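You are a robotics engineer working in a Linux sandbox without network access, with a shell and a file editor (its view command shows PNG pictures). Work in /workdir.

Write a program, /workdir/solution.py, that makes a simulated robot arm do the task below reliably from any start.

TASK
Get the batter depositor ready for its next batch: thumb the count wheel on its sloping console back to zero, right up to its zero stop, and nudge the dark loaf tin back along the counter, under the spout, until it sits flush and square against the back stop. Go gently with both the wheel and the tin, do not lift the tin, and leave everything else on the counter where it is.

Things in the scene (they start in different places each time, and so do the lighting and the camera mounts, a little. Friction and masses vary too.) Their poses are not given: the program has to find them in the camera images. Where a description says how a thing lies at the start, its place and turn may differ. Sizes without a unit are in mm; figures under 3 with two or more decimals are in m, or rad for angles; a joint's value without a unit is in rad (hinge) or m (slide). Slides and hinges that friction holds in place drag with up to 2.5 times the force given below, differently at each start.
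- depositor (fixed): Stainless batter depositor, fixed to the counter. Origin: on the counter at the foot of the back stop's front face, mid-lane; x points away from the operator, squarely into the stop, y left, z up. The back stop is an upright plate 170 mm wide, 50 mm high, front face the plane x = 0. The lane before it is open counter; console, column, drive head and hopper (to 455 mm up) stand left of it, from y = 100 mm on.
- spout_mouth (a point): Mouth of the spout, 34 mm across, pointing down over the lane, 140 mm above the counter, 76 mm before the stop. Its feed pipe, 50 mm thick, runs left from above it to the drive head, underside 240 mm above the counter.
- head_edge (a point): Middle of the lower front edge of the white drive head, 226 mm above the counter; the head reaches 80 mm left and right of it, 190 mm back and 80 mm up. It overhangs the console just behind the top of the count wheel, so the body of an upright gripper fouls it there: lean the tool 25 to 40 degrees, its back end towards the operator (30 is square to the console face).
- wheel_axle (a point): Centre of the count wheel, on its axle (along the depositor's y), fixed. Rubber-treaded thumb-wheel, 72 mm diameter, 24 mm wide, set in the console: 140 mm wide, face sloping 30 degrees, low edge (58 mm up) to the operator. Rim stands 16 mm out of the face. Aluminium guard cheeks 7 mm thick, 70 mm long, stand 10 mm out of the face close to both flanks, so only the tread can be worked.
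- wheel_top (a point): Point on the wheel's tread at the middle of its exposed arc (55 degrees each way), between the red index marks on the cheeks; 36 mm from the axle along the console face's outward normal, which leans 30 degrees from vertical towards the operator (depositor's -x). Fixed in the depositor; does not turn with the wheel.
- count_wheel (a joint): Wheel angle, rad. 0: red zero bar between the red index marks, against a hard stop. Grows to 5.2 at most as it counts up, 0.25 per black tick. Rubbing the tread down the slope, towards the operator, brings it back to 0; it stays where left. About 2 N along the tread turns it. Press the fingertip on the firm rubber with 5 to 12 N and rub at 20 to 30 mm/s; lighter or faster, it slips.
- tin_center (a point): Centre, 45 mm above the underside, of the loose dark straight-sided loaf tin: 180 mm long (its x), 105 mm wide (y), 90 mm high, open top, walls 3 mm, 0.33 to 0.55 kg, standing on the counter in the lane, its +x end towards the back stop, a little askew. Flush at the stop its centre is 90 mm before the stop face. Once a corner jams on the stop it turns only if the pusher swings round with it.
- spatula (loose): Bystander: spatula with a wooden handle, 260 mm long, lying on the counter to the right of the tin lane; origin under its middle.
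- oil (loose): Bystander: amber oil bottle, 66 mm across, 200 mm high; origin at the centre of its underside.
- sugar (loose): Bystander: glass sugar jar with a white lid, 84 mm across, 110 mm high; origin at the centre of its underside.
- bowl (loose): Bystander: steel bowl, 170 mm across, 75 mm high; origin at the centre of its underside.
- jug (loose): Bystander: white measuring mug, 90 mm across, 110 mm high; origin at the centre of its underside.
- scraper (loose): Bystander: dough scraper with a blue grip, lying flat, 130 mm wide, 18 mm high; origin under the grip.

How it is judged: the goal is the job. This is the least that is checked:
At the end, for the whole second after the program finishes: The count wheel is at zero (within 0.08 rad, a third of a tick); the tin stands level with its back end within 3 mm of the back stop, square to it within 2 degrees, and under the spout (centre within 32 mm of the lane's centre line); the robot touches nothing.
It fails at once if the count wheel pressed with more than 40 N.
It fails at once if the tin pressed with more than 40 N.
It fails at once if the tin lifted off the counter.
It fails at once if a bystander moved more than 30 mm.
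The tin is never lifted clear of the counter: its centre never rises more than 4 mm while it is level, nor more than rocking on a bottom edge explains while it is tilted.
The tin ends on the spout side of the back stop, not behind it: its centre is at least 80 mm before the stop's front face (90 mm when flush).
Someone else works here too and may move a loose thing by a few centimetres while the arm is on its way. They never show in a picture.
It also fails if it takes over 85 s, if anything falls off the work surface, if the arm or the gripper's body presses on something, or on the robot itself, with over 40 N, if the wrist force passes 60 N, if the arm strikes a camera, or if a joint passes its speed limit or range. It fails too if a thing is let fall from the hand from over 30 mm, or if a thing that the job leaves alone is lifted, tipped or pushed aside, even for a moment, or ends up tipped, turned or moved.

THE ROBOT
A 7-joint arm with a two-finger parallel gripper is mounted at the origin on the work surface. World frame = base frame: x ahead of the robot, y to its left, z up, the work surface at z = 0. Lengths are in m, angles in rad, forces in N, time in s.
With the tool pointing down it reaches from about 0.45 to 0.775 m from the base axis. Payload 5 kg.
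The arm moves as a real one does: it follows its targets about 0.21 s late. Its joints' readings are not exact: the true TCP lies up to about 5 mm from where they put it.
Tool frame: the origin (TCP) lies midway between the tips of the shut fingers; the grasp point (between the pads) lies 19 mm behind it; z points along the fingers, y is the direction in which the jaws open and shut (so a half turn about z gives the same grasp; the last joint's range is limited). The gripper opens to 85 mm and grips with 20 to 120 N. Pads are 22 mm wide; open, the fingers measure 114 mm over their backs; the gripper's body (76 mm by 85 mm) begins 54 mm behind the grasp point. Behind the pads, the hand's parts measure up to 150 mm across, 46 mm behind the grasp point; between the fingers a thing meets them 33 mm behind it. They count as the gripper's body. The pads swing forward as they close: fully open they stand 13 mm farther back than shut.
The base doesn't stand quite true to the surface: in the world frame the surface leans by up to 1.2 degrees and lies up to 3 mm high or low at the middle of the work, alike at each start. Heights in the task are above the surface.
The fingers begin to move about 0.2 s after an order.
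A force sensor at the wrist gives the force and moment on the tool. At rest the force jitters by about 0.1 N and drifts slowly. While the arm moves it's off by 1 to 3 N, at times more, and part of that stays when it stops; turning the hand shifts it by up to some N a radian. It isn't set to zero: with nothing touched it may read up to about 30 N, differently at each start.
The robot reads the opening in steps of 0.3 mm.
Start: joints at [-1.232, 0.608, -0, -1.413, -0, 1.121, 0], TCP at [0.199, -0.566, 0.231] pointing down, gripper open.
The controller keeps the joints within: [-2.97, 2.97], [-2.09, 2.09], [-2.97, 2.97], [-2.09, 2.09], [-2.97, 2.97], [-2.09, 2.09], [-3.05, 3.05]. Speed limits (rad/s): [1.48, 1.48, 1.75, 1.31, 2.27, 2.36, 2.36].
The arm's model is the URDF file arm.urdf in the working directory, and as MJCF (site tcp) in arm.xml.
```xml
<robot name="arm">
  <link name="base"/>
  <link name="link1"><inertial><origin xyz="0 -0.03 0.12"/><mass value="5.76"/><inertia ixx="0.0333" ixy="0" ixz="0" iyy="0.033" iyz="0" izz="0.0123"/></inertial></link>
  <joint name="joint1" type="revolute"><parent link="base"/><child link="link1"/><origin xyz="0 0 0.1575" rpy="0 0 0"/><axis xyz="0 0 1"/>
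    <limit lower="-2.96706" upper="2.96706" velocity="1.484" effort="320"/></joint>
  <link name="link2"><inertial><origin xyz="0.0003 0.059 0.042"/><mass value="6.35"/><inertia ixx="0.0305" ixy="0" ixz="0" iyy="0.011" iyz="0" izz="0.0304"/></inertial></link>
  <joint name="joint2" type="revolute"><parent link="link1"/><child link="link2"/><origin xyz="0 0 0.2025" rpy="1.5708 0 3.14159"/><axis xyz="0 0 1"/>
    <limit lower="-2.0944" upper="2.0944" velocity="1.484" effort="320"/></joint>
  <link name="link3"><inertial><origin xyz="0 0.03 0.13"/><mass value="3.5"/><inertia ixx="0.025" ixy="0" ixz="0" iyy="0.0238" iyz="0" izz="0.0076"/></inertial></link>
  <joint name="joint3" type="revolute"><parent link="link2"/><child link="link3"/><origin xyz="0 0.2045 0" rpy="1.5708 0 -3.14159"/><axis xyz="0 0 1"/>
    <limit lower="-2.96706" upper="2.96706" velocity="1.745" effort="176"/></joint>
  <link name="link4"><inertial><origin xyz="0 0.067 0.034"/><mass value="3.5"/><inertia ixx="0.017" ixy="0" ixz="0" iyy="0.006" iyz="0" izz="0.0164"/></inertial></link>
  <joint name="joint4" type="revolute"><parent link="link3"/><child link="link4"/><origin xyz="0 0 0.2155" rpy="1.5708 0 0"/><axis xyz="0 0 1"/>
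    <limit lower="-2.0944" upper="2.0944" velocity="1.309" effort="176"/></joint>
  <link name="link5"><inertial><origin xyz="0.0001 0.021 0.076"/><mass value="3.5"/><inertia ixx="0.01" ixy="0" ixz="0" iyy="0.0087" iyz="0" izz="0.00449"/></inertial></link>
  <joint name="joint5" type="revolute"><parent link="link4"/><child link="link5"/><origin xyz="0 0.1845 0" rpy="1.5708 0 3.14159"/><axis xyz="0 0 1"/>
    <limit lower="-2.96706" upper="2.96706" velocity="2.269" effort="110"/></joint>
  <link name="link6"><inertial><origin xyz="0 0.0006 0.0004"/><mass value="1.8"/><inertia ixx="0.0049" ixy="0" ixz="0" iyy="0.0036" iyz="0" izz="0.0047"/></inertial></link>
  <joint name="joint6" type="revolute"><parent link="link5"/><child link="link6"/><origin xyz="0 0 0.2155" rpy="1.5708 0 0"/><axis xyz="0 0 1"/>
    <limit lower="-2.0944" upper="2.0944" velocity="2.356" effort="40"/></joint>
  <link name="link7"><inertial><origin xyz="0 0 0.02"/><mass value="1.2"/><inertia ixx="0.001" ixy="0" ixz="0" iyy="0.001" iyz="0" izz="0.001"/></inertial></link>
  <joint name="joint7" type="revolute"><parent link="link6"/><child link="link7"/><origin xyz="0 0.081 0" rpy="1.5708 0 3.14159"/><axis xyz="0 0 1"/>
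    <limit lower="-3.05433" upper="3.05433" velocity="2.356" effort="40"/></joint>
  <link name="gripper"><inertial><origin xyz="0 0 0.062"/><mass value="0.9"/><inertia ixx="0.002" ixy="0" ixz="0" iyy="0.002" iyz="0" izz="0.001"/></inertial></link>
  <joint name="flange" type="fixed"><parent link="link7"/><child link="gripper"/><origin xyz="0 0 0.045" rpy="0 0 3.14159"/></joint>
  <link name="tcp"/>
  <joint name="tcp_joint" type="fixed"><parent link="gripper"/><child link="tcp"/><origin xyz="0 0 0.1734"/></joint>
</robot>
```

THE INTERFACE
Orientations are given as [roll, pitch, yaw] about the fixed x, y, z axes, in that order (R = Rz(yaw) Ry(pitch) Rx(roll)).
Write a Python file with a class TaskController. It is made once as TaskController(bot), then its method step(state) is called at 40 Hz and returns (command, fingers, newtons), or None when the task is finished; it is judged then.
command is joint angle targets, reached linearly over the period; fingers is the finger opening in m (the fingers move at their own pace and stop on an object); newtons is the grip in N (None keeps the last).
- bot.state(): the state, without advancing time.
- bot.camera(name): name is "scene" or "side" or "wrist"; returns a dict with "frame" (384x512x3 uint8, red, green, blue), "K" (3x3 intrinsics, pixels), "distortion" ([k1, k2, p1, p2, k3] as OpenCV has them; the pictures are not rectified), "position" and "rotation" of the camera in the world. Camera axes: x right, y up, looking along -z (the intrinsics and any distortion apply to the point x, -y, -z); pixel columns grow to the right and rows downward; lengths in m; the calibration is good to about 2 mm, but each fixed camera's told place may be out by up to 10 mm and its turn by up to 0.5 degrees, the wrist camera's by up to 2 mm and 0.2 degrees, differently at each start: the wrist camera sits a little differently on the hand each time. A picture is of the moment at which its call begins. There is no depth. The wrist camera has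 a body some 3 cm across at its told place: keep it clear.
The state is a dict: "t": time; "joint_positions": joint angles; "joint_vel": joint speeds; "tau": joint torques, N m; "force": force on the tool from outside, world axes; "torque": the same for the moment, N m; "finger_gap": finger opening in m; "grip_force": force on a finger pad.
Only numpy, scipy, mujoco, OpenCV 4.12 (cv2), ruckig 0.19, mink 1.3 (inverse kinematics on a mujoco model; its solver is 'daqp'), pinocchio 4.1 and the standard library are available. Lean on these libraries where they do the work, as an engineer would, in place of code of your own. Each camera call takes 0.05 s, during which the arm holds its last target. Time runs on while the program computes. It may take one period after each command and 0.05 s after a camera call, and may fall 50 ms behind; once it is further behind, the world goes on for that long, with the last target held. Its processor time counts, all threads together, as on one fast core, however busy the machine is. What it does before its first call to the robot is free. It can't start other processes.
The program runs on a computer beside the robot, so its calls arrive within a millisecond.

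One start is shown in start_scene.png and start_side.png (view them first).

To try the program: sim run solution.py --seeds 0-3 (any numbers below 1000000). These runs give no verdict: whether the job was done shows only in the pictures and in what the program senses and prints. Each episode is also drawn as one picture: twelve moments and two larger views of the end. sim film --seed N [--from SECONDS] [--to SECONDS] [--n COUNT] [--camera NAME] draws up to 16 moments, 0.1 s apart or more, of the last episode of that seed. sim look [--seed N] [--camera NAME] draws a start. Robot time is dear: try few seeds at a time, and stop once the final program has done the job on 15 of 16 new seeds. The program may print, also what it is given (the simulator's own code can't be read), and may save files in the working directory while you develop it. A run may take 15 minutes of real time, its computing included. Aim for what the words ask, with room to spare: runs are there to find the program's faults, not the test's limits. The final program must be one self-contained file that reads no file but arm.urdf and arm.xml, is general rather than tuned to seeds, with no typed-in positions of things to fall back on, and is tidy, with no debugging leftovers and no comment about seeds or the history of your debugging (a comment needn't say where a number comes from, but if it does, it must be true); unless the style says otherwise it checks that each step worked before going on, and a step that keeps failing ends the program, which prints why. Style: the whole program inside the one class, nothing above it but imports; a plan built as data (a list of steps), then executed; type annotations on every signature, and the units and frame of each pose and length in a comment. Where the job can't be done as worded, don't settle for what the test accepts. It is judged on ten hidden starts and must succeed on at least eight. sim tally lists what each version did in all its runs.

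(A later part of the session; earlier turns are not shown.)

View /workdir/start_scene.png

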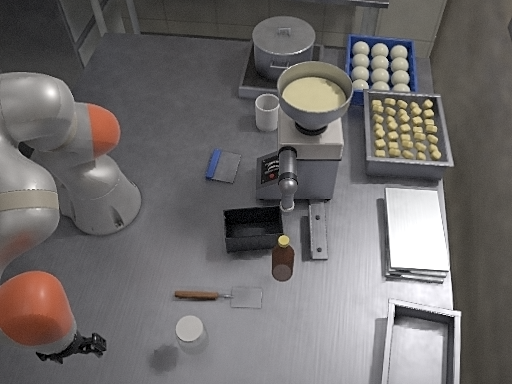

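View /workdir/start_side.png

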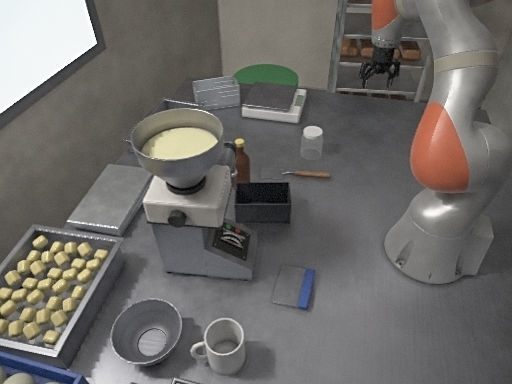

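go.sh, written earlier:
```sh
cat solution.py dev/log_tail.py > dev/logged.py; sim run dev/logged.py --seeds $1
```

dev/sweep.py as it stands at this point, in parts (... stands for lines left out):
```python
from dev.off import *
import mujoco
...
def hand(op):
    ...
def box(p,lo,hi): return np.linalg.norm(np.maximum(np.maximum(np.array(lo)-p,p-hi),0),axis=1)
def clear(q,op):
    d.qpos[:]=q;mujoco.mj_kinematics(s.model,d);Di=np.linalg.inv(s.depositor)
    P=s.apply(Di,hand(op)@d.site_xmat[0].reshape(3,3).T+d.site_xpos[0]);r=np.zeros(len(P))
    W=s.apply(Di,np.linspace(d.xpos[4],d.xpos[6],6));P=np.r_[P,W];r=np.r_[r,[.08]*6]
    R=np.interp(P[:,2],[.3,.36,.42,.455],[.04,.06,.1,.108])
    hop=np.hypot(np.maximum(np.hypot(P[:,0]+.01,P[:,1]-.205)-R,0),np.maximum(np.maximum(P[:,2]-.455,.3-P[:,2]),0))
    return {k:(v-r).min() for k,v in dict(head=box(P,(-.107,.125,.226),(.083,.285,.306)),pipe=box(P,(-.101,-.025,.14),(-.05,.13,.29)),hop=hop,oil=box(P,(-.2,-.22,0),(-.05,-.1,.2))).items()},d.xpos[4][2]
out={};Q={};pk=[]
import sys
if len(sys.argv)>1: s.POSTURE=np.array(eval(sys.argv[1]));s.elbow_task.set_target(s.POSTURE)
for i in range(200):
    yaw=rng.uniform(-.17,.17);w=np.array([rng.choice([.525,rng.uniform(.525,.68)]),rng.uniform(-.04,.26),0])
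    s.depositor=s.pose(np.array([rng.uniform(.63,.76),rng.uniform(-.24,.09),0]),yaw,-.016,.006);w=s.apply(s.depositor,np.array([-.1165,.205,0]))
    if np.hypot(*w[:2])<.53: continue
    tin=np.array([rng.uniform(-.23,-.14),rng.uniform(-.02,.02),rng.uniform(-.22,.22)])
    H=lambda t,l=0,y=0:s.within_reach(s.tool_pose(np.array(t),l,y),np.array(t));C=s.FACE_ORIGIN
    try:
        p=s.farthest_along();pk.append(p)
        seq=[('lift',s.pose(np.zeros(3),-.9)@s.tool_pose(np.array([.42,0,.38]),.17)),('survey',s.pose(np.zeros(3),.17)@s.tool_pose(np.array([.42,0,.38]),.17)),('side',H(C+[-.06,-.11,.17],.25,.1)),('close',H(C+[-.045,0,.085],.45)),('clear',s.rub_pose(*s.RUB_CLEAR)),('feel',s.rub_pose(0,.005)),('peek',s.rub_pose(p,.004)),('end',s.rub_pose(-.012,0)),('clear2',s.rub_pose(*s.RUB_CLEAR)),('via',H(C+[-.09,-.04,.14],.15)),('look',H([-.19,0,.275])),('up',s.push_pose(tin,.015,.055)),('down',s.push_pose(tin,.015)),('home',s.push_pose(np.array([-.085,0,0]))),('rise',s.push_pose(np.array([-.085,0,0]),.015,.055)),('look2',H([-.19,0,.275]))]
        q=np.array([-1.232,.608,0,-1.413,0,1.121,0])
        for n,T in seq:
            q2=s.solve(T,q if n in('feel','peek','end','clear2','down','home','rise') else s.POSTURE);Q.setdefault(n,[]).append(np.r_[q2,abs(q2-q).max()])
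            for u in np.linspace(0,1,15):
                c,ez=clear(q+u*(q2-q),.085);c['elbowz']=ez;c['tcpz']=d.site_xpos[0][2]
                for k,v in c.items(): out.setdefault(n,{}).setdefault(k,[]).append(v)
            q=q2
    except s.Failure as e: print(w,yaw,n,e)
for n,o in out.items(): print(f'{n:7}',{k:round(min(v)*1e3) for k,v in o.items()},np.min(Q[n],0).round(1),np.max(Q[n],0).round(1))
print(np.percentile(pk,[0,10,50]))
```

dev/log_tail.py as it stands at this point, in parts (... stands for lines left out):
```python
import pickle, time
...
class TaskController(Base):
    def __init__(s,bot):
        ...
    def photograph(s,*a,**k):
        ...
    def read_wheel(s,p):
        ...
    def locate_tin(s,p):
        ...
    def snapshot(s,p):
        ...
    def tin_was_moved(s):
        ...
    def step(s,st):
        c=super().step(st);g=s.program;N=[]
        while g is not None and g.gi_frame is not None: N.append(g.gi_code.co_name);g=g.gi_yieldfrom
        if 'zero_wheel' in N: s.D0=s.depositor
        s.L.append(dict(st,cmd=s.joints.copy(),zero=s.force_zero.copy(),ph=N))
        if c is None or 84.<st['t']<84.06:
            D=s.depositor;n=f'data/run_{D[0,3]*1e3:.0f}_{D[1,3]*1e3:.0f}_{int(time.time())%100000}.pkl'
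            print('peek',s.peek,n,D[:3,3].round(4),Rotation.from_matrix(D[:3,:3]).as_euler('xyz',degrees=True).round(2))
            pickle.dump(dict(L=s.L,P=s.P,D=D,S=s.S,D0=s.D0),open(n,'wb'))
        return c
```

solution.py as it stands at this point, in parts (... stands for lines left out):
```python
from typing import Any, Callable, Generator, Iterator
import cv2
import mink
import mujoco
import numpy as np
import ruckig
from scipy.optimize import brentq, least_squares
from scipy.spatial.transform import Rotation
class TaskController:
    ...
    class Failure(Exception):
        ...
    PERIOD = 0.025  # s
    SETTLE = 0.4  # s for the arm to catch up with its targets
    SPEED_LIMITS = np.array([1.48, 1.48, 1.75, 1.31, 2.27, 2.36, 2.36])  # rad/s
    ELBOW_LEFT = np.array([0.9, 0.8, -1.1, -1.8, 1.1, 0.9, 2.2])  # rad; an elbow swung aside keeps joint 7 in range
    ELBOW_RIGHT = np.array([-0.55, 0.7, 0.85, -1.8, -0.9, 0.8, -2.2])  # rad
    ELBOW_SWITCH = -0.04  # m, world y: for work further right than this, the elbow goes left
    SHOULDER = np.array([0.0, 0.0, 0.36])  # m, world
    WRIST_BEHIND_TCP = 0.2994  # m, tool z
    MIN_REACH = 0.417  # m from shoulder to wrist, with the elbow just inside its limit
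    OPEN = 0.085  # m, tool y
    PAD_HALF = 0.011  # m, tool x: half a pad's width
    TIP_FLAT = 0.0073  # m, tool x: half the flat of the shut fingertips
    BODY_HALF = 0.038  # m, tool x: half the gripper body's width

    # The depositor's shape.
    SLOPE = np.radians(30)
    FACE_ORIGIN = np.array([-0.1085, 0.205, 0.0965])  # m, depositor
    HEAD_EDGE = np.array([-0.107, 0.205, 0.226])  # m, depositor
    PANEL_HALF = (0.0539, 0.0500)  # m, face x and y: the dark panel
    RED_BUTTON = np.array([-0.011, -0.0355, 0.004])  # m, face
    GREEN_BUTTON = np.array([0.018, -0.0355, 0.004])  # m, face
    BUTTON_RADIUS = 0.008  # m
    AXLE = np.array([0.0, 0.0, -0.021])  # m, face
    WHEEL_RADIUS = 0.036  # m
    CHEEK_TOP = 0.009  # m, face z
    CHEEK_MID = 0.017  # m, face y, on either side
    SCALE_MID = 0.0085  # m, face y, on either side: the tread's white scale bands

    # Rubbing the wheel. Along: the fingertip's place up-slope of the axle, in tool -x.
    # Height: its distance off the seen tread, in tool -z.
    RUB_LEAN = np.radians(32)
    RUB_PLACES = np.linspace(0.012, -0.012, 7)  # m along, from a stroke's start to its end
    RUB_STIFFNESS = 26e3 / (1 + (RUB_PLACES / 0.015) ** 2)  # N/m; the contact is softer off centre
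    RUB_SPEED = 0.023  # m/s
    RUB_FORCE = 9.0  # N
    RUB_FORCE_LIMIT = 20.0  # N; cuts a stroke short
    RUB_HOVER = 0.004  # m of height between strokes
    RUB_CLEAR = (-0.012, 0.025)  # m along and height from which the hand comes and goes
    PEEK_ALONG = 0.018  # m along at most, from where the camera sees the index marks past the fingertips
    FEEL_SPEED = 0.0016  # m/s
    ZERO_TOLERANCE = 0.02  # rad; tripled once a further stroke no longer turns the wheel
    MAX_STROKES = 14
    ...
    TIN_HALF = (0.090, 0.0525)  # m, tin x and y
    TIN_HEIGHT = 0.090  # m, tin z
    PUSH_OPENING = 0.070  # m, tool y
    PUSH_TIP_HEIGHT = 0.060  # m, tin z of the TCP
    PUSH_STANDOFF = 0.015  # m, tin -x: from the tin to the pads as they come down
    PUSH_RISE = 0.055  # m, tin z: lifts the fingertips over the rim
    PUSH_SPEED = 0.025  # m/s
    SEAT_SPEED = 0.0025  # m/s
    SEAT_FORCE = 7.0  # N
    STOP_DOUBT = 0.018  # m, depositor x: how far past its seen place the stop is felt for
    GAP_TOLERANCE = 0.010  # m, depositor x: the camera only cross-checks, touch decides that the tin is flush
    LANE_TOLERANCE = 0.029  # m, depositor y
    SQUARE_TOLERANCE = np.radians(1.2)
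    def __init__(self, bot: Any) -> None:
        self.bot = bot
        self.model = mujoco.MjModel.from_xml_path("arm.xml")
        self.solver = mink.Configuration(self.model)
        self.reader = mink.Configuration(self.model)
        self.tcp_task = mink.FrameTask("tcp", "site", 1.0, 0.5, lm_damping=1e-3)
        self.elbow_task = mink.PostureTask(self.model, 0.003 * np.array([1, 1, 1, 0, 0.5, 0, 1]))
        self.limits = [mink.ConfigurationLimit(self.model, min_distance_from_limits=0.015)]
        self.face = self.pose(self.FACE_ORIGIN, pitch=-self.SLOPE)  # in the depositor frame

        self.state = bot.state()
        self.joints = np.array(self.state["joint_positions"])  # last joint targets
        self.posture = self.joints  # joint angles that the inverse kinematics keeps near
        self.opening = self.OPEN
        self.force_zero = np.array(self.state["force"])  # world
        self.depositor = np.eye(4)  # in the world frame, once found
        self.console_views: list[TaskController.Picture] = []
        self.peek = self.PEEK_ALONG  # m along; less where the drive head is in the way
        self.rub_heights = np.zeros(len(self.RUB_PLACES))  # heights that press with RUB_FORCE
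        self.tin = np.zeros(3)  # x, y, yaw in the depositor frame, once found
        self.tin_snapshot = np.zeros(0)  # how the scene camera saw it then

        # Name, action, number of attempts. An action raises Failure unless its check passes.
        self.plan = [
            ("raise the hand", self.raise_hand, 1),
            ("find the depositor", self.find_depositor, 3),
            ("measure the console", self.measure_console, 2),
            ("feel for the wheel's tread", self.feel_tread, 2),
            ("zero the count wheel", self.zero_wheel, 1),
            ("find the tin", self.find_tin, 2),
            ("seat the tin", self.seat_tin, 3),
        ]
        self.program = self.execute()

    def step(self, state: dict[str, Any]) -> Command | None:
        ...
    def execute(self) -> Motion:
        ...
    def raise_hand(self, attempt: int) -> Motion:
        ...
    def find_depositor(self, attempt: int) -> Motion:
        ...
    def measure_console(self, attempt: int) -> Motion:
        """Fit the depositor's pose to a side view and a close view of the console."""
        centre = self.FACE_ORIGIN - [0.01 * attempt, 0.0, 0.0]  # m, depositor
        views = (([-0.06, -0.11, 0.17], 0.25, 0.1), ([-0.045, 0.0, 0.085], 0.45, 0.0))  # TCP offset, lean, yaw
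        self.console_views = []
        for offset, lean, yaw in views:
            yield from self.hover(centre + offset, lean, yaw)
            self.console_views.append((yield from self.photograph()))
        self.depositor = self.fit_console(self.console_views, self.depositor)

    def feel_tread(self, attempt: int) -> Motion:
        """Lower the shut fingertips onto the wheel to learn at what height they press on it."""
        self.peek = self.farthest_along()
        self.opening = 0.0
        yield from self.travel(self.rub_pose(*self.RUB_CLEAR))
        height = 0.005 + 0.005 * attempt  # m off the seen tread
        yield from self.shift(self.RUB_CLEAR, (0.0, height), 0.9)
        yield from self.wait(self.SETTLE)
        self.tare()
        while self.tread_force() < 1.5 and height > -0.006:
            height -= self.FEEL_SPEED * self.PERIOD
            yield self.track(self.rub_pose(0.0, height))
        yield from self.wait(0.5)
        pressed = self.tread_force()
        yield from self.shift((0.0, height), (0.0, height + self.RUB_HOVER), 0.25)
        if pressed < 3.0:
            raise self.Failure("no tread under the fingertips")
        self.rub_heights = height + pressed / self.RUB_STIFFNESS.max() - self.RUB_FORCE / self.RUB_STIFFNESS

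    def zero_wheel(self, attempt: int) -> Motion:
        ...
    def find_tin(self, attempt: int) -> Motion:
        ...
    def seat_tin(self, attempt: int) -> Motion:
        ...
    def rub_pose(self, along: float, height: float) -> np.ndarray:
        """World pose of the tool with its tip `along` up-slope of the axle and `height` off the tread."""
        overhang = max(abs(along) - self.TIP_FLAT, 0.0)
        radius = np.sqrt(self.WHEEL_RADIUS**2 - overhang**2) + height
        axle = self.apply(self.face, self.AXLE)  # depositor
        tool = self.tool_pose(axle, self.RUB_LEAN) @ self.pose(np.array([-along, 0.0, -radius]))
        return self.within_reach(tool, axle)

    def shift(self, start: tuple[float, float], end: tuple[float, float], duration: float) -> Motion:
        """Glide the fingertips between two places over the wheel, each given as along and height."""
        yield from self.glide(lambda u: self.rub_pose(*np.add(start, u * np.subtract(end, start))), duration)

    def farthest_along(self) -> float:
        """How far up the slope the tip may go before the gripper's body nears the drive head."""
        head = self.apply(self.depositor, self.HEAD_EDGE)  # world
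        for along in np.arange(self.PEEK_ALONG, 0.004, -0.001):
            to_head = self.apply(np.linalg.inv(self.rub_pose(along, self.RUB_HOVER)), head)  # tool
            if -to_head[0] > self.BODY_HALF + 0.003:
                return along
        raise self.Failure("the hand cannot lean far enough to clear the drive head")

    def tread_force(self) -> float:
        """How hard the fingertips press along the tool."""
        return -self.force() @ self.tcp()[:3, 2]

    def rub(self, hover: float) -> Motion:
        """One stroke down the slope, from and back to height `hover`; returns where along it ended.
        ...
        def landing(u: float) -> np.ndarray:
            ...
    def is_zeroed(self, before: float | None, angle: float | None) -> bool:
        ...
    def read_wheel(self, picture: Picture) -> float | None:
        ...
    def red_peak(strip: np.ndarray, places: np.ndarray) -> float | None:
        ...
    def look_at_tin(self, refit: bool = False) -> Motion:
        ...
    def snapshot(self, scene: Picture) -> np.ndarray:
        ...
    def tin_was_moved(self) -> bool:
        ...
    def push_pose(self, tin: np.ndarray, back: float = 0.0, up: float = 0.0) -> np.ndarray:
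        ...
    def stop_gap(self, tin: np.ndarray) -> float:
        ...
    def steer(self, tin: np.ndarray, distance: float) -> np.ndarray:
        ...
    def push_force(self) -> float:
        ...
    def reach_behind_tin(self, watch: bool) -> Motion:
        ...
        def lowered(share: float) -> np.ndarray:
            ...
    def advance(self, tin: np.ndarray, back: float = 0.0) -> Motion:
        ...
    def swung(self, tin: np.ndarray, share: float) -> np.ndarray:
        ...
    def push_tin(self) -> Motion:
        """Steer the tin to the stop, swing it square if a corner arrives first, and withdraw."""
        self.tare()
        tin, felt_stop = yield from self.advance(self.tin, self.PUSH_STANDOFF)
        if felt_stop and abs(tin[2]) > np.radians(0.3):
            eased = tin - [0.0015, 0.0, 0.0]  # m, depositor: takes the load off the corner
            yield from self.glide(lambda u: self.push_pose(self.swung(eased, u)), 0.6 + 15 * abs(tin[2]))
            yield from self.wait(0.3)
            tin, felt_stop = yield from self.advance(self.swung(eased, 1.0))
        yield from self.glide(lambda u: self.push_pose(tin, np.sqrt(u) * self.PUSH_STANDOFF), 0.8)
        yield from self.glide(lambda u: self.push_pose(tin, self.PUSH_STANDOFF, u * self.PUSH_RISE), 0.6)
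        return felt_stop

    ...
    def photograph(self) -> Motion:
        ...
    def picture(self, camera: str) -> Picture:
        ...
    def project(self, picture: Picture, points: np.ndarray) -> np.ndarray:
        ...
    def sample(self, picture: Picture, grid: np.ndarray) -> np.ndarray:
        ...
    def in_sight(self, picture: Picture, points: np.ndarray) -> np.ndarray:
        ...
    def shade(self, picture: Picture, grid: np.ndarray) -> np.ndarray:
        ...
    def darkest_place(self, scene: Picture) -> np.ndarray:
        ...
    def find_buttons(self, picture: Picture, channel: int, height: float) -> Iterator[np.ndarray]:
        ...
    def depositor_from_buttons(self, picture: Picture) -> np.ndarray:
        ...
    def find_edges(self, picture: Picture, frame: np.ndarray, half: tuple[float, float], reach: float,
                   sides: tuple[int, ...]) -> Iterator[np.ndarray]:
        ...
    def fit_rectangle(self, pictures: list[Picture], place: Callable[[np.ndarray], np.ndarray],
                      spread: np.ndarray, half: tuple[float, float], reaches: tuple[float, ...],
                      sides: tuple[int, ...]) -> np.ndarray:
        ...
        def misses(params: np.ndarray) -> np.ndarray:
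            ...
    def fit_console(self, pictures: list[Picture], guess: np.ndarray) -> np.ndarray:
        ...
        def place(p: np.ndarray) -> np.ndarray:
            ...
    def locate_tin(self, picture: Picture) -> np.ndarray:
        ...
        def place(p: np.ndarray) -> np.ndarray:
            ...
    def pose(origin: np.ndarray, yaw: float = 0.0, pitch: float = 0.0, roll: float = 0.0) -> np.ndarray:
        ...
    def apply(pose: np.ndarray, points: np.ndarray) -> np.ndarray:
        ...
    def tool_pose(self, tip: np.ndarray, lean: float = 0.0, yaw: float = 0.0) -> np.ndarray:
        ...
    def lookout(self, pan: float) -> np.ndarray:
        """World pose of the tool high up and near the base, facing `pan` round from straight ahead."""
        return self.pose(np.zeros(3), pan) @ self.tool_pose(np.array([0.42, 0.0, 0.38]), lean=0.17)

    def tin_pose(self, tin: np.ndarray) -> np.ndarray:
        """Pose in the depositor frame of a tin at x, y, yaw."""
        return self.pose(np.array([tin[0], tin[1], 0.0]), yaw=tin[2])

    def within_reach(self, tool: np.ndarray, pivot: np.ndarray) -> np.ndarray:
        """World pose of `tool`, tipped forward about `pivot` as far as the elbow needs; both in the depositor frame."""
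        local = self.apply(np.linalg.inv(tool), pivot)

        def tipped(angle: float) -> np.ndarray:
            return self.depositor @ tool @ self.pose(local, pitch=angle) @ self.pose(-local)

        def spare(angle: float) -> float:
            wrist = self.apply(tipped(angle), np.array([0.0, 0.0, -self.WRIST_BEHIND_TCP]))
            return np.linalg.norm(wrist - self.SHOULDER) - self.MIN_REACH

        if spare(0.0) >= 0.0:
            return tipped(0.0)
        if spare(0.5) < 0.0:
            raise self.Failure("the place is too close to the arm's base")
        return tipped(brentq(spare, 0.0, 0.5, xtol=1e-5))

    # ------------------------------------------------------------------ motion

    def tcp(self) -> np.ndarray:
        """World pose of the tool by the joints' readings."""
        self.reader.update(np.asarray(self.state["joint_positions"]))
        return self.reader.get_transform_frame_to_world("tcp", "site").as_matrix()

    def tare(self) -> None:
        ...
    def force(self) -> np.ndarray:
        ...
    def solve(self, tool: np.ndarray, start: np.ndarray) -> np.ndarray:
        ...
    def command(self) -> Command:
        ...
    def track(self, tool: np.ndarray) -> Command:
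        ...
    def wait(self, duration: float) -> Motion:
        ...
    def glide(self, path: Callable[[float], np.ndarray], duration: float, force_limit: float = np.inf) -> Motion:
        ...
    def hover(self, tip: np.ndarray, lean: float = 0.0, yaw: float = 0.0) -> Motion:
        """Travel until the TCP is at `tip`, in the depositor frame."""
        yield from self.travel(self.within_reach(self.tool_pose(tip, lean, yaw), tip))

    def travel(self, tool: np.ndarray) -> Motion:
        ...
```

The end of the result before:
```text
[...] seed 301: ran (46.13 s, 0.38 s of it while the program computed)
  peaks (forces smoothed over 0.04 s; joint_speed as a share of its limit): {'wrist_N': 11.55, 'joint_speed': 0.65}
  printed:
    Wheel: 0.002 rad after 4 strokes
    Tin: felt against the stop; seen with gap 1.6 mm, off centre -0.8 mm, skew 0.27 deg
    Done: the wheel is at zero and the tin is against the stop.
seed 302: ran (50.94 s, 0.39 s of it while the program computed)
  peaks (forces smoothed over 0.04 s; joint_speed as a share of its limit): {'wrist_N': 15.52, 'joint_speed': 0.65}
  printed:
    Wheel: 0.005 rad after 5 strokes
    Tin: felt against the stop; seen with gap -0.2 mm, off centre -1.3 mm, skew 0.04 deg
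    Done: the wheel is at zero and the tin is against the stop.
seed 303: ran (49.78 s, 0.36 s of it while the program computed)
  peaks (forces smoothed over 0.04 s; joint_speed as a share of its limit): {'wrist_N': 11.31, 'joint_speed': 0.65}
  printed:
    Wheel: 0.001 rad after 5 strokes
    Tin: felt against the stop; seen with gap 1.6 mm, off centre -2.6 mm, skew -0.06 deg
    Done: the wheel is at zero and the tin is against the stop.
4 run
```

```bash
cd /workdir; sim run solution.py --seeds 304-309 | grep -v drawn
```

```text
seed 304: ran (50.08 s, 0.36 s of it while the program computed)
  peaks (forces smoothed over 0.04 s; joint_speed as a share of its limit): {'wrist_N': 11.54, 'joint_speed': 0.65}
  printed:
    Wheel: 0.001 rad after 5 strokes
    Tin: felt against the stop; seen with gap 1.2 mm, off centre -0.3 mm, skew -0.06 deg
    Done: the wheel is at zero and the tin is against the stop.
seed 305: ran (46.43 s, 0.35 s of it while the program computed)
  peaks (forces smoothed over 0.04 s; joint_speed as a share of its limit): {'wrist_N': 12.21, 'joint_speed': 0.65}
  printed:
    Wheel: 0.003 rad after 4 strokes
    Tin: felt against the stop; seen with gap 1.4 mm, off centre 1.3 mm, skew 0.14 deg
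    Done: the wheel is at zero and the tin is against the stop.
seed 306: ran (46.81 s, 0.33 s of it while the program computed)
  peaks (forces smoothed over 0.04 s; joint_speed as a share of its limit): {'wrist_N': 11.61, 'joint_speed': 0.65}
  printed:
    Wheel: -0.000 rad after 4 strokes
    Tin: felt against the stop; seen with gap -5.1 mm, off centre -2.5 mm, skew 0.57 deg
    Done: the wheel is at zero and the tin is against the stop.
seed 307: ran (51.03 s, 0.33 s of it while the program computed)
  peaks (forces smoothed over 0.04 s; joint_speed as a share of its limit): {'wrist_N': 11.62, 'joint_speed': 0.65}
  printed:
    Wheel: 0.001 rad after 5 strokes
    Tin: felt against the stop; seen with gap 3.2 mm, off centre -0.9 mm, skew 0.31 deg
    Done: the wheel is at zero and the tin is against the stop.
seed 308: ran (53.98 s, 0.33 s of it while the program computed)
  peaks (forces smoothed over 0.04 s; joint_speed as a share of its limit): {'wrist_N': 12.77, 'joint_speed': 0.65}
  printed:
    Wheel: 0.003 rad after 5 strokes
    Tin: felt against the stop; seen with gap 0.1 mm, off centre -2.2 mm, skew 0.18 deg
    Done: the wheel is at zero and the tin is against the stop.
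seed 309: ran (9.05 s)
  peaks (forces smoothed over 0.04 s; joint_speed as a share of its limit): {'wrist_N': 2.0, 'joint_speed': 0.65}
  printed:
    feel for the wheel's tread, attempt 1: the hand cannot lean far enough to clear the drive head
    feel for the wheel's tread, attempt 2: the hand cannot lean far enough to clear the drive head
    Stopped: could not feel for the wheel's tread.
6 run
```

```bash
cd /workdir; sh dev/go.sh 309 | grep peek; python -c "
from dev.an import *
import os
r,s=load(max(glob.glob('data/run*'),key=os.path.getmtime));print(s.apply(s.depositor,np.array([-.1165,.205,.11])))
head=s.apply(s.depositor,s.HEAD_EDGE)
for a in (18,12,6,0,-6,-12):
    T=s.rub_pose(a/1e3,.004);print(a,(s.apply(np.linalg.inv(T),head)*1e3).round(),np.degrees(np.arccos(-T[:3,2]@s.depositor[:3,2])).round(1))"
```

```text
    peek 0.018 data/run_632_-48_19359.pkl [ 0.6319 -0.0482 -0.0011] [ 0.16 -0.14  6.56]
[0.4925 0.1418 0.1092]
18 [ -32.   -0. -101.] 23.2
12 [ -35.   -0. -101.] 22.1
6 [ -39.   -0. -101.] 21.1
0 [ -42.   -0. -102.] 20.1
-6 [ -46.   -0. -103.] 19.0
-12 [ -49.   -0. -104.] 18.0
```

```bash
cd /workdir; cp solution.py dev/v_noroll.py; python - <<'E'
s=open('solution.py').read()
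def rep(a,b):
    global s
    assert a in s,a
    s=s.replace(a,b)
def between(a,b,new):
    global s
    i=s.index(a);j=s.index(b,i);s=s[:i]+new+s[j:]
rep("    BODY_HALF =","    TIP_SIDE = 0.0065  # m, tool y: half the shut fingertips' thickness\n    BODY_HALF =")
rep("    RUB_PLACES =","    RUB_ROLLS = np.radians([0, 8, -8, 14, -14, 20, -20, 26, -26])  # sideways tilts, the best first\n    RUB_PLACES =")
rep("        self.peek = self.PEEK_ALONG","        self.roll = 0.0  # rad about the tool's x, while rubbing\n        self.peek = self.PEEK_ALONG")
rep("        self.peek = self.farthest_along()\n","        self.choose_stance()\n")
rep('''        tool = self.tool_pose(axle, self.RUB_LEAN) @ self.pose(np.array([-along, 0.0, -radius]))
        return self.within_reach(tool, axle)
''','''        tip = self.tool_pose(axle, self.RUB_LEAN) @ self.pose(np.array([-along, 0.0, -radius]))
        edge = np.array([0.0, np.sign(self.roll) * self.TIP_SIDE, 0.0])  # tool: a rolled tip stands on this edge
        return self.within_reach(tip @ self.pose(np.zeros(3), roll=self.roll) @ self.pose(-edge), axle)
''')
between("    def farthest_along","    def tread_force",'''    def choose_stance(self) -> None:
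        """Set the roll and the farthest place up the slope that keep the gripper's body off the drive head.

        Near the base the elbow cannot fold enough for the full lean; rolling the hand sideways wins some back.
        """
        head = self.apply(self.depositor, self.HEAD_EDGE)  # world
        for least in (0.012, 0.004):  # m along: a full stroke if possible
            for self.roll in self.RUB_ROLLS:
                for self.peek in np.arange(self.PEEK_ALONG, least - 0.001, -0.002):
                    to_head = self.apply(np.linalg.inv(self.rub_pose(self.peek, self.RUB_HOVER)), head)  # tool
                    if -to_head[0] > self.BODY_HALF + 0.003:
                        return
        raise self.Failure("the hand cannot lean far enough to clear the drive head")

''')
between("    def within_reach","    # ------------------------------------------------------------------ motion",'''    def spare_reach(self, tool: np.ndarray) -> float:
        """By how much the wrist is farther from the shoulder than it must be, for a world pose of the tool."""
        wrist = self.apply(tool, np.array([0.0, 0.0, -self.WRIST_BEHIND_TCP]))
        return np.linalg.norm(wrist - self.SHOULDER) - self.MIN_REACH

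    def eased(self, path: Callable[[float], np.ndarray], most: float) -> np.ndarray:
        """The first of the tool's world poses path(0..most) that is not too near the base."""
        if self.spare_reach(path(0.0)) >= 0.0:
            return path(0.0)
        if self.spare_reach(path(most)) < 0.0:
            raise self.Failure("the place is too close to the arm's base")
        return path(brentq(lambda amount: self.spare_reach(path(amount)), 0.0, most, xtol=1e-5))

    def within_reach(self, tool: np.ndarray, pivot: np.ndarray) -> np.ndarray:
        """World pose of `tool`, tipped forward about `pivot` as far as the elbow needs; both in the depositor frame."""
        across = np.cross([0.0, 0.0, 1.0], tool[:3, 0])  # level, square to the tool's x
        yaw = np.arctan2(across[0], -across[1])
        hinge = self.pose(pivot, yaw)
        local = np.linalg.inv(hinge) @ tool
        return self.eased(lambda angle: self.depositor @ hinge @ self.pose(np.zeros(3), pitch=angle) @ local, 0.5)

''')
rep('''        across = np.cross([0.0, 0.0, 1.0], tool[:3, 0])  # level, square to the tool's x
        yaw = np.arctan2(across[0], -across[1])
        hinge = self.pose(pivot, yaw)
''','''        hinge = self.pose(pivot, yaw=np.arctan2(-tool[1, 0], -tool[0, 0]))
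''')
rep('''        """Travel until the TCP is at `tip`, in the depositor frame."""
        yield from self.travel(self.within_reach(self.tool_pose(tip, lean, yaw), tip))
''','''        """Travel until the TCP is at `tip`, in the depositor frame, or as far above it as the elbow needs."""
        yield from self.travel(self.eased(lambda up: self.depositor @ self.tool_pose(tip + [0, 0, up], lean, yaw), 0.3))
''')
rep("([-0.045, 0.0, 0.085], 0.45, 0.0)","([-0.04, 0.0, 0.095], 0.33, 0.0)")
rep("np.array([0.42, 0.0, 0.38]), lean=0.17","np.array([0.40, 0.0, 0.39]), lean=0.17")
s=s.replace("eased = tin - [","unloaded = tin - [").replace("self.swung(eased,","self.swung(unloaded,")
open('solution.py','w').write(s)
s=open('dev/sweep.py').read()
i=s.index("import sys");j=s.index("for i in range")
s=s[:i]+s[j:]
s=s.replace("rng.uniform(.63,.76),rng.uniform(-.24,.09)","rng.uniform(.62,.76 if i%2 else .66),rng.uniform(-.24,.08)").replace("    if np.hypot(*w[:2])<.53: continue\n","    s.posture=s.POSTURE=s.ELBOW_LEFT if s.apply(s.depositor,np.array([-.18,0,0]))[1]+.02+rng.normal()*.01<-.04 else s.ELBOW_RIGHT;n='stance'\n")
s=s.replace("s.within_reach(s.tool_pose(np.array(t),l,y),np.array(t))","s.eased(lambda u:s.depositor@s.tool_pose(np.array(t)+[0,0,u],l,y),.3)").replace("p=s.farthest_along();pk.append(p)","s.choose_stance();p=s.peek;pk.append((np.hypot(*w[:2]).round(3),round(np.degrees(s.roll)),round(p*1e3)))")
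s=s.replace("s.pose(np.zeros(3),-.9)@s.tool_pose(np.array([.42,0,.38]),.17)","s.lookout(-.9)").replace("s.pose(np.zeros(3),.17)@s.tool_pose(np.array([.42,0,.38]),.17)","s.lookout(.17)").replace("[-.045,0,.085],.45","[-.04,0,.095],.33").replace("range(200)","range(300)")
s=s.replace("print(np.percentile(pk,[0,10,50]))","print([tuple(map(float,p)) for p in sorted(pk) if p[1]][::2])").replace(",np.min(Q[n],0).round(1),np.max(Q[n],0).round(1))",",'q6min',np.min(Q[n],0)[5].round(2),'dq',np.max(Q[n],0)[7].round(1))")
open('dev/sweep.py','w').write(s)
s=open('dev/log_tail.py').read().replace("'peek',s.peek,","'peek',round(s.peek,3),'roll',round(s.roll,2),");open('dev/log_tail.py','w').write(s)
E
python -m dev.sweep; awk 'length>120{print FNR": "length}' solution.py
```

```text
[ 0.4881  0.1672 -0.0006] 0.10404010105741804 stance the place is too close to the arm's base
[ 0.4739  0.0848 -0.0006] 0.1538008272175911 stance the hand cannot lean far enough to clear the drive head
[ 0.5253  0.2552 -0.0006] -0.047267878644044484 stance the place is too close to the arm's base
lift    {'head': 279, 'pipe': 250, 'hop': 236, 'oil': 102, 'elbowz': 568, 'tcpz': 176} q6min 1.41 dq 2.5
survey  {'head': 105, 'pipe': 137, 'hop': 44, 'oil': 193, 'elbowz': 568, 'tcpz': 390} q6min 1.53 dq 0.9
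side    {'head': 45, 'pipe': 51, 'hop': 24, 'oil': 140, 'elbowz': 631, 'tcpz': 263} q6min 0.79 dq 1.0
close   {'head': 25, 'pipe': 31, 'hop': 35, 'oil': 158, 'elbowz': 604, 'tcpz': 190} q6min 0.65 dq 0.7
clear   {'head': 1, 'pipe': 11, 'hop': 22, 'oil': 178, 'elbowz': 525, 'tcpz': 122} q6min 0.3 dq 0.9
feel    {'head': 5, 'pipe': 1, 'hop': 34, 'oil': 163, 'elbowz': 517, 'tcpz': 112} q6min 0.29 dq 0.3
peek    {'head': 3, 'pipe': 0, 'hop': 34, 'oil': 162, 'elbowz': 514, 'tcpz': 112} q6min 0.27 dq 0.1
end     {'head': 3, 'pipe': 0, 'hop': 34, 'oil': 160, 'elbowz': 514, 'tcpz': 101} q6min 0.3 dq 0.2
clear2  {'head': 9, 'pipe': 7, 'hop': 34, 'oil': 160, 'elbowz': 516, 'tcpz': 101} q6min 0.3 dq 0.3
via     {'head': 7, 'pipe': 11, 'hop': 26, 'oil': 178, 'elbowz': 525, 'tcpz': 122} q6min 0.84 dq 1.1
look    {'head': 51, 'pipe': 64, 'hop': 40, 'oil': 90, 'elbowz': 617, 'tcpz': 234} q6min 1.09 dq 0.7
up      {'head': 79, 'pipe': 59, 'hop': 75, 'oil': 12, 'elbowz': 597, 'tcpz': 109} q6min 0.75 dq 0.6
down    {'head': 70, 'pipe': 30, 'hop': 60, 'oil': 23, 'elbowz': 567, 'tcpz': 54} q6min 0.65 dq 0.2
home    {'head': 62, 'pipe': 28, 'hop': 15, 'oil': 0, 'elbowz': 519, 'tcpz': 50} q6min 0.7 dq 0.5
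rise    {'head': 62, 'pipe': 30, 'hop': 15, 'oil': 24, 'elbowz': 519, 'tcpz': 57} q6min 0.77 dq 0.1
look2   {'head': 75, 'pipe': 45, 'hop': 40, 'oil': 21, 'elbowz': 555, 'tcpz': 112} q6min 1.09 dq 0.4
[(0.478, -26.0, 18.0), (0.49, -26.0, 14.0), (0.491, -26.0, 8.0), (0.495, 26.0, 8.0), (0.497, -20.0, 18.0), (0.498, 26.0, 18.0), (0.5, -26.0, 16.0), (0.501, 26.0, 8.0), (0.502, 26.0, 18.0), (0.504, -26.0, 16.0), (0.505, -26.0, 18.0), (0.505, -14.0, 14.0), (0.508, 20.0, 12.0), (0.51, 26.0, 18.0), (0.512, -14.0, 18.0), (0.513, 20.0, 16.0), (0.514, 14.0, 12.0), (0.514, 20.0, 18.0), (0.517, -20.0, 14.0), (0.517, 14.0, 16.0), (0.517, 20.0, 18.0), (0.518, 14.0, 18.0), (0.519, 8.0, 14.0), (0.519, 20.0, 14.0), (0.52, 20.0, 18.0), (0.522, 8.0, 14.0), (0.522, 20.0, 14.0), (0.524, -8.0, 12.0), (0.525, 8.0, 16.0), (0.527, 8.0, 12.0), (0.527, 8.0, 18.0), (0.528, 8.0, 16.0), (0.532, 8.0, 16.0), (0.533, 8.0, 12.0)]
```

```bash
cd /workdir; python - <<'E'
s=open('solution.py').read()
def rep(a,b):
    global s
    assert a in s,a
    s=s.replace(a,b)
rep('''        head = self.apply(self.depositor, self.HEAD_EDGE)  # world
        for least in''','''        for least in''')
rep('''                    to_head = self.apply(np.linalg.inv(self.rub_pose(self.peek, self.RUB_HOVER)), head)  # tool
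                    if -to_head[0] > self.BODY_HALF + 0.003:
                        return
        raise self.Failure("the hand cannot lean far enough to clear the drive head")
''','''                    if self.clears_head(self.peek):
                        return
        raise self.Failure("the hand cannot lean far enough to clear the drive head")

    def clears_head(self, along: float) -> bool:
        try:
            tool = self.rub_pose(along, self.RUB_HOVER)
        except self.Failure:
            return False
        to_head = self.apply(np.linalg.inv(tool) @ self.depositor, self.HEAD_EDGE)  # m, tool
        return -to_head[0] > self.BODY_HALF + 0.003
''')
rep("[-0.04, 0.0, 0.095], 0.33","[-0.052, 0.0, 0.095], 0.33")
open('solution.py','w').write(s)
s=open('dev/sweep.py').read()
s=s.replace("[-.04,0,.095]","[-.052,0,.095]").replace("pipe=box(P,(-.101,-.025,.14),(-.05,.13,.29))","pipe=np.minimum(box(P,(-.076,0,.265),(-.076,.13,.265))-.031,box(P,(-.076,0,.14),(-.076,0,.265))-.025)").replace("(-.2,-.22,0)","(-.17,-.22,0)").replace("if p[1]][::2]","if p[1]][:0]")
open('dev/sweep.py','w').write(s)
E
python -m dev.sweep; sh dev/go.sh 309;  python -m dev.an $(ls -t data/run*|head -1)
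```

View /workdir/z.png

View /workdir/z1.png

```text
[ 0.4881  0.1672 -0.0006] 0.10404010105741804 stance the place is too close to the arm's base
[ 0.4739  0.0848 -0.0006] 0.1538008272175911 stance the hand cannot lean far enough to clear the drive head
[ 0.5253  0.2552 -0.0006] -0.047267878644044484 stance the place is too close to the arm's base
lift    {'head': 279, 'pipe': 254, 'hop': 236, 'oil': 120, 'elbowz': 568, 'tcpz': 176} q6min 1.41 dq 2.5
survey  {'head': 105, 'pipe': 141, 'hop': 44, 'oil': 197, 'elbowz': 568, 'tcpz': 390} q6min 1.53 dq 0.9
side    {'head': 45, 'pipe': 46, 'hop': 24, 'oil': 145, 'elbowz': 631, 'tcpz': 263} q6min 0.79 dq 1.0
close   {'head': 32, 'pipe': 39, 'hop': 43, 'oil': 158, 'elbowz': 609, 'tcpz': 190} q6min 0.63 dq 0.7
clear   {'head': 2, 'pipe': 9, 'hop': 25, 'oil': 184, 'elbowz': 525, 'tcpz': 122} q6min 0.3 dq 0.9
feel    {'head': 5, 'pipe': 14, 'hop': 34, 'oil': 169, 'elbowz': 517, 'tcpz': 112} q6min 0.29 dq 0.3
peek    {'head': 3, 'pipe': 12, 'hop': 34, 'oil': 168, 'elbowz': 514, 'tcpz': 112} q6min 0.27 dq 0.1
end     {'head': 3, 'pipe': 12, 'hop': 34, 'oil': 166, 'elbowz': 514, 'tcpz': 101} q6min 0.3 dq 0.2
clear2  {'head': 9, 'pipe': 17, 'hop': 34, 'oil': 166, 'elbowz': 516, 'tcpz': 101} q6min 0.3 dq 0.3
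via     {'head': 7, 'pipe': 18, 'hop': 26, 'oil': 184, 'elbowz': 525, 'tcpz': 122} q6min 0.84 dq 1.1
look    {'head': 51, 'pipe': 64, 'hop': 40, 'oil': 91, 'elbowz': 617, 'tcpz': 234} q6min 1.09 dq 0.7
up      {'head': 79, 'pipe': 59, 'hop': 75, 'oil': 34, 'elbowz': 597, 'tcpz': 109} q6min 0.75 dq 0.6
down    {'head': 70, 'pipe': 32, 'hop': 60, 'oil': 45, 'elbowz': 567, 'tcpz': 54} q6min 0.65 dq 0.2
home    {'head': 62, 'pipe': 24, 'hop': 15, 'oil': 16, 'elbowz': 519, 'tcpz': 50} q6min 0.7 dq 0.5
rise    {'head': 62, 'pipe': 24, 'hop': 15, 'oil': 24, 'elbowz': 519, 'tcpz': 57} q6min 0.77 dq 0.1
look2   {'head': 75, 'pipe': 39, 'hop': 40, 'oil': 22, 'elbowz': 555, 'tcpz': 112} q6min 1.09 dq 0.4
[]
seed 309: ran (44.69 s, 0.39 s of it while the program computed)
  peaks (forces smoothed over 0.04 s; joint_speed as a share of its limit): {'wrist_N': 12.02, 'joint_speed': 0.65}
  printed:
    t=23.1 wheel -0.005
    Wheel: -0.005 rad after 3 strokes
    t=26.5 tin [-159.75    8.68   -7.99]
    moved False 0.0 0.002 0.42
    moved False 0.001 0.018 0.81
    t=43.1 tin [-9.09e+01  1.62e+00  7.00e-02]
    Tin: felt against the stop; seen with gap 0.9 mm, off centre 1.6 mm, skew 0.07 deg
    Done: the wheel is at zero and the tin is against the stop.
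    peek 0.016 roll 0.24 data/run_634_-46_19527.pkl [ 0.634  -0.0458 -0.0037] [ 0.63 -0.4   6.91]
seed 309 drawn, picture: /workdir/pics/film_37_309.png
1 run
```

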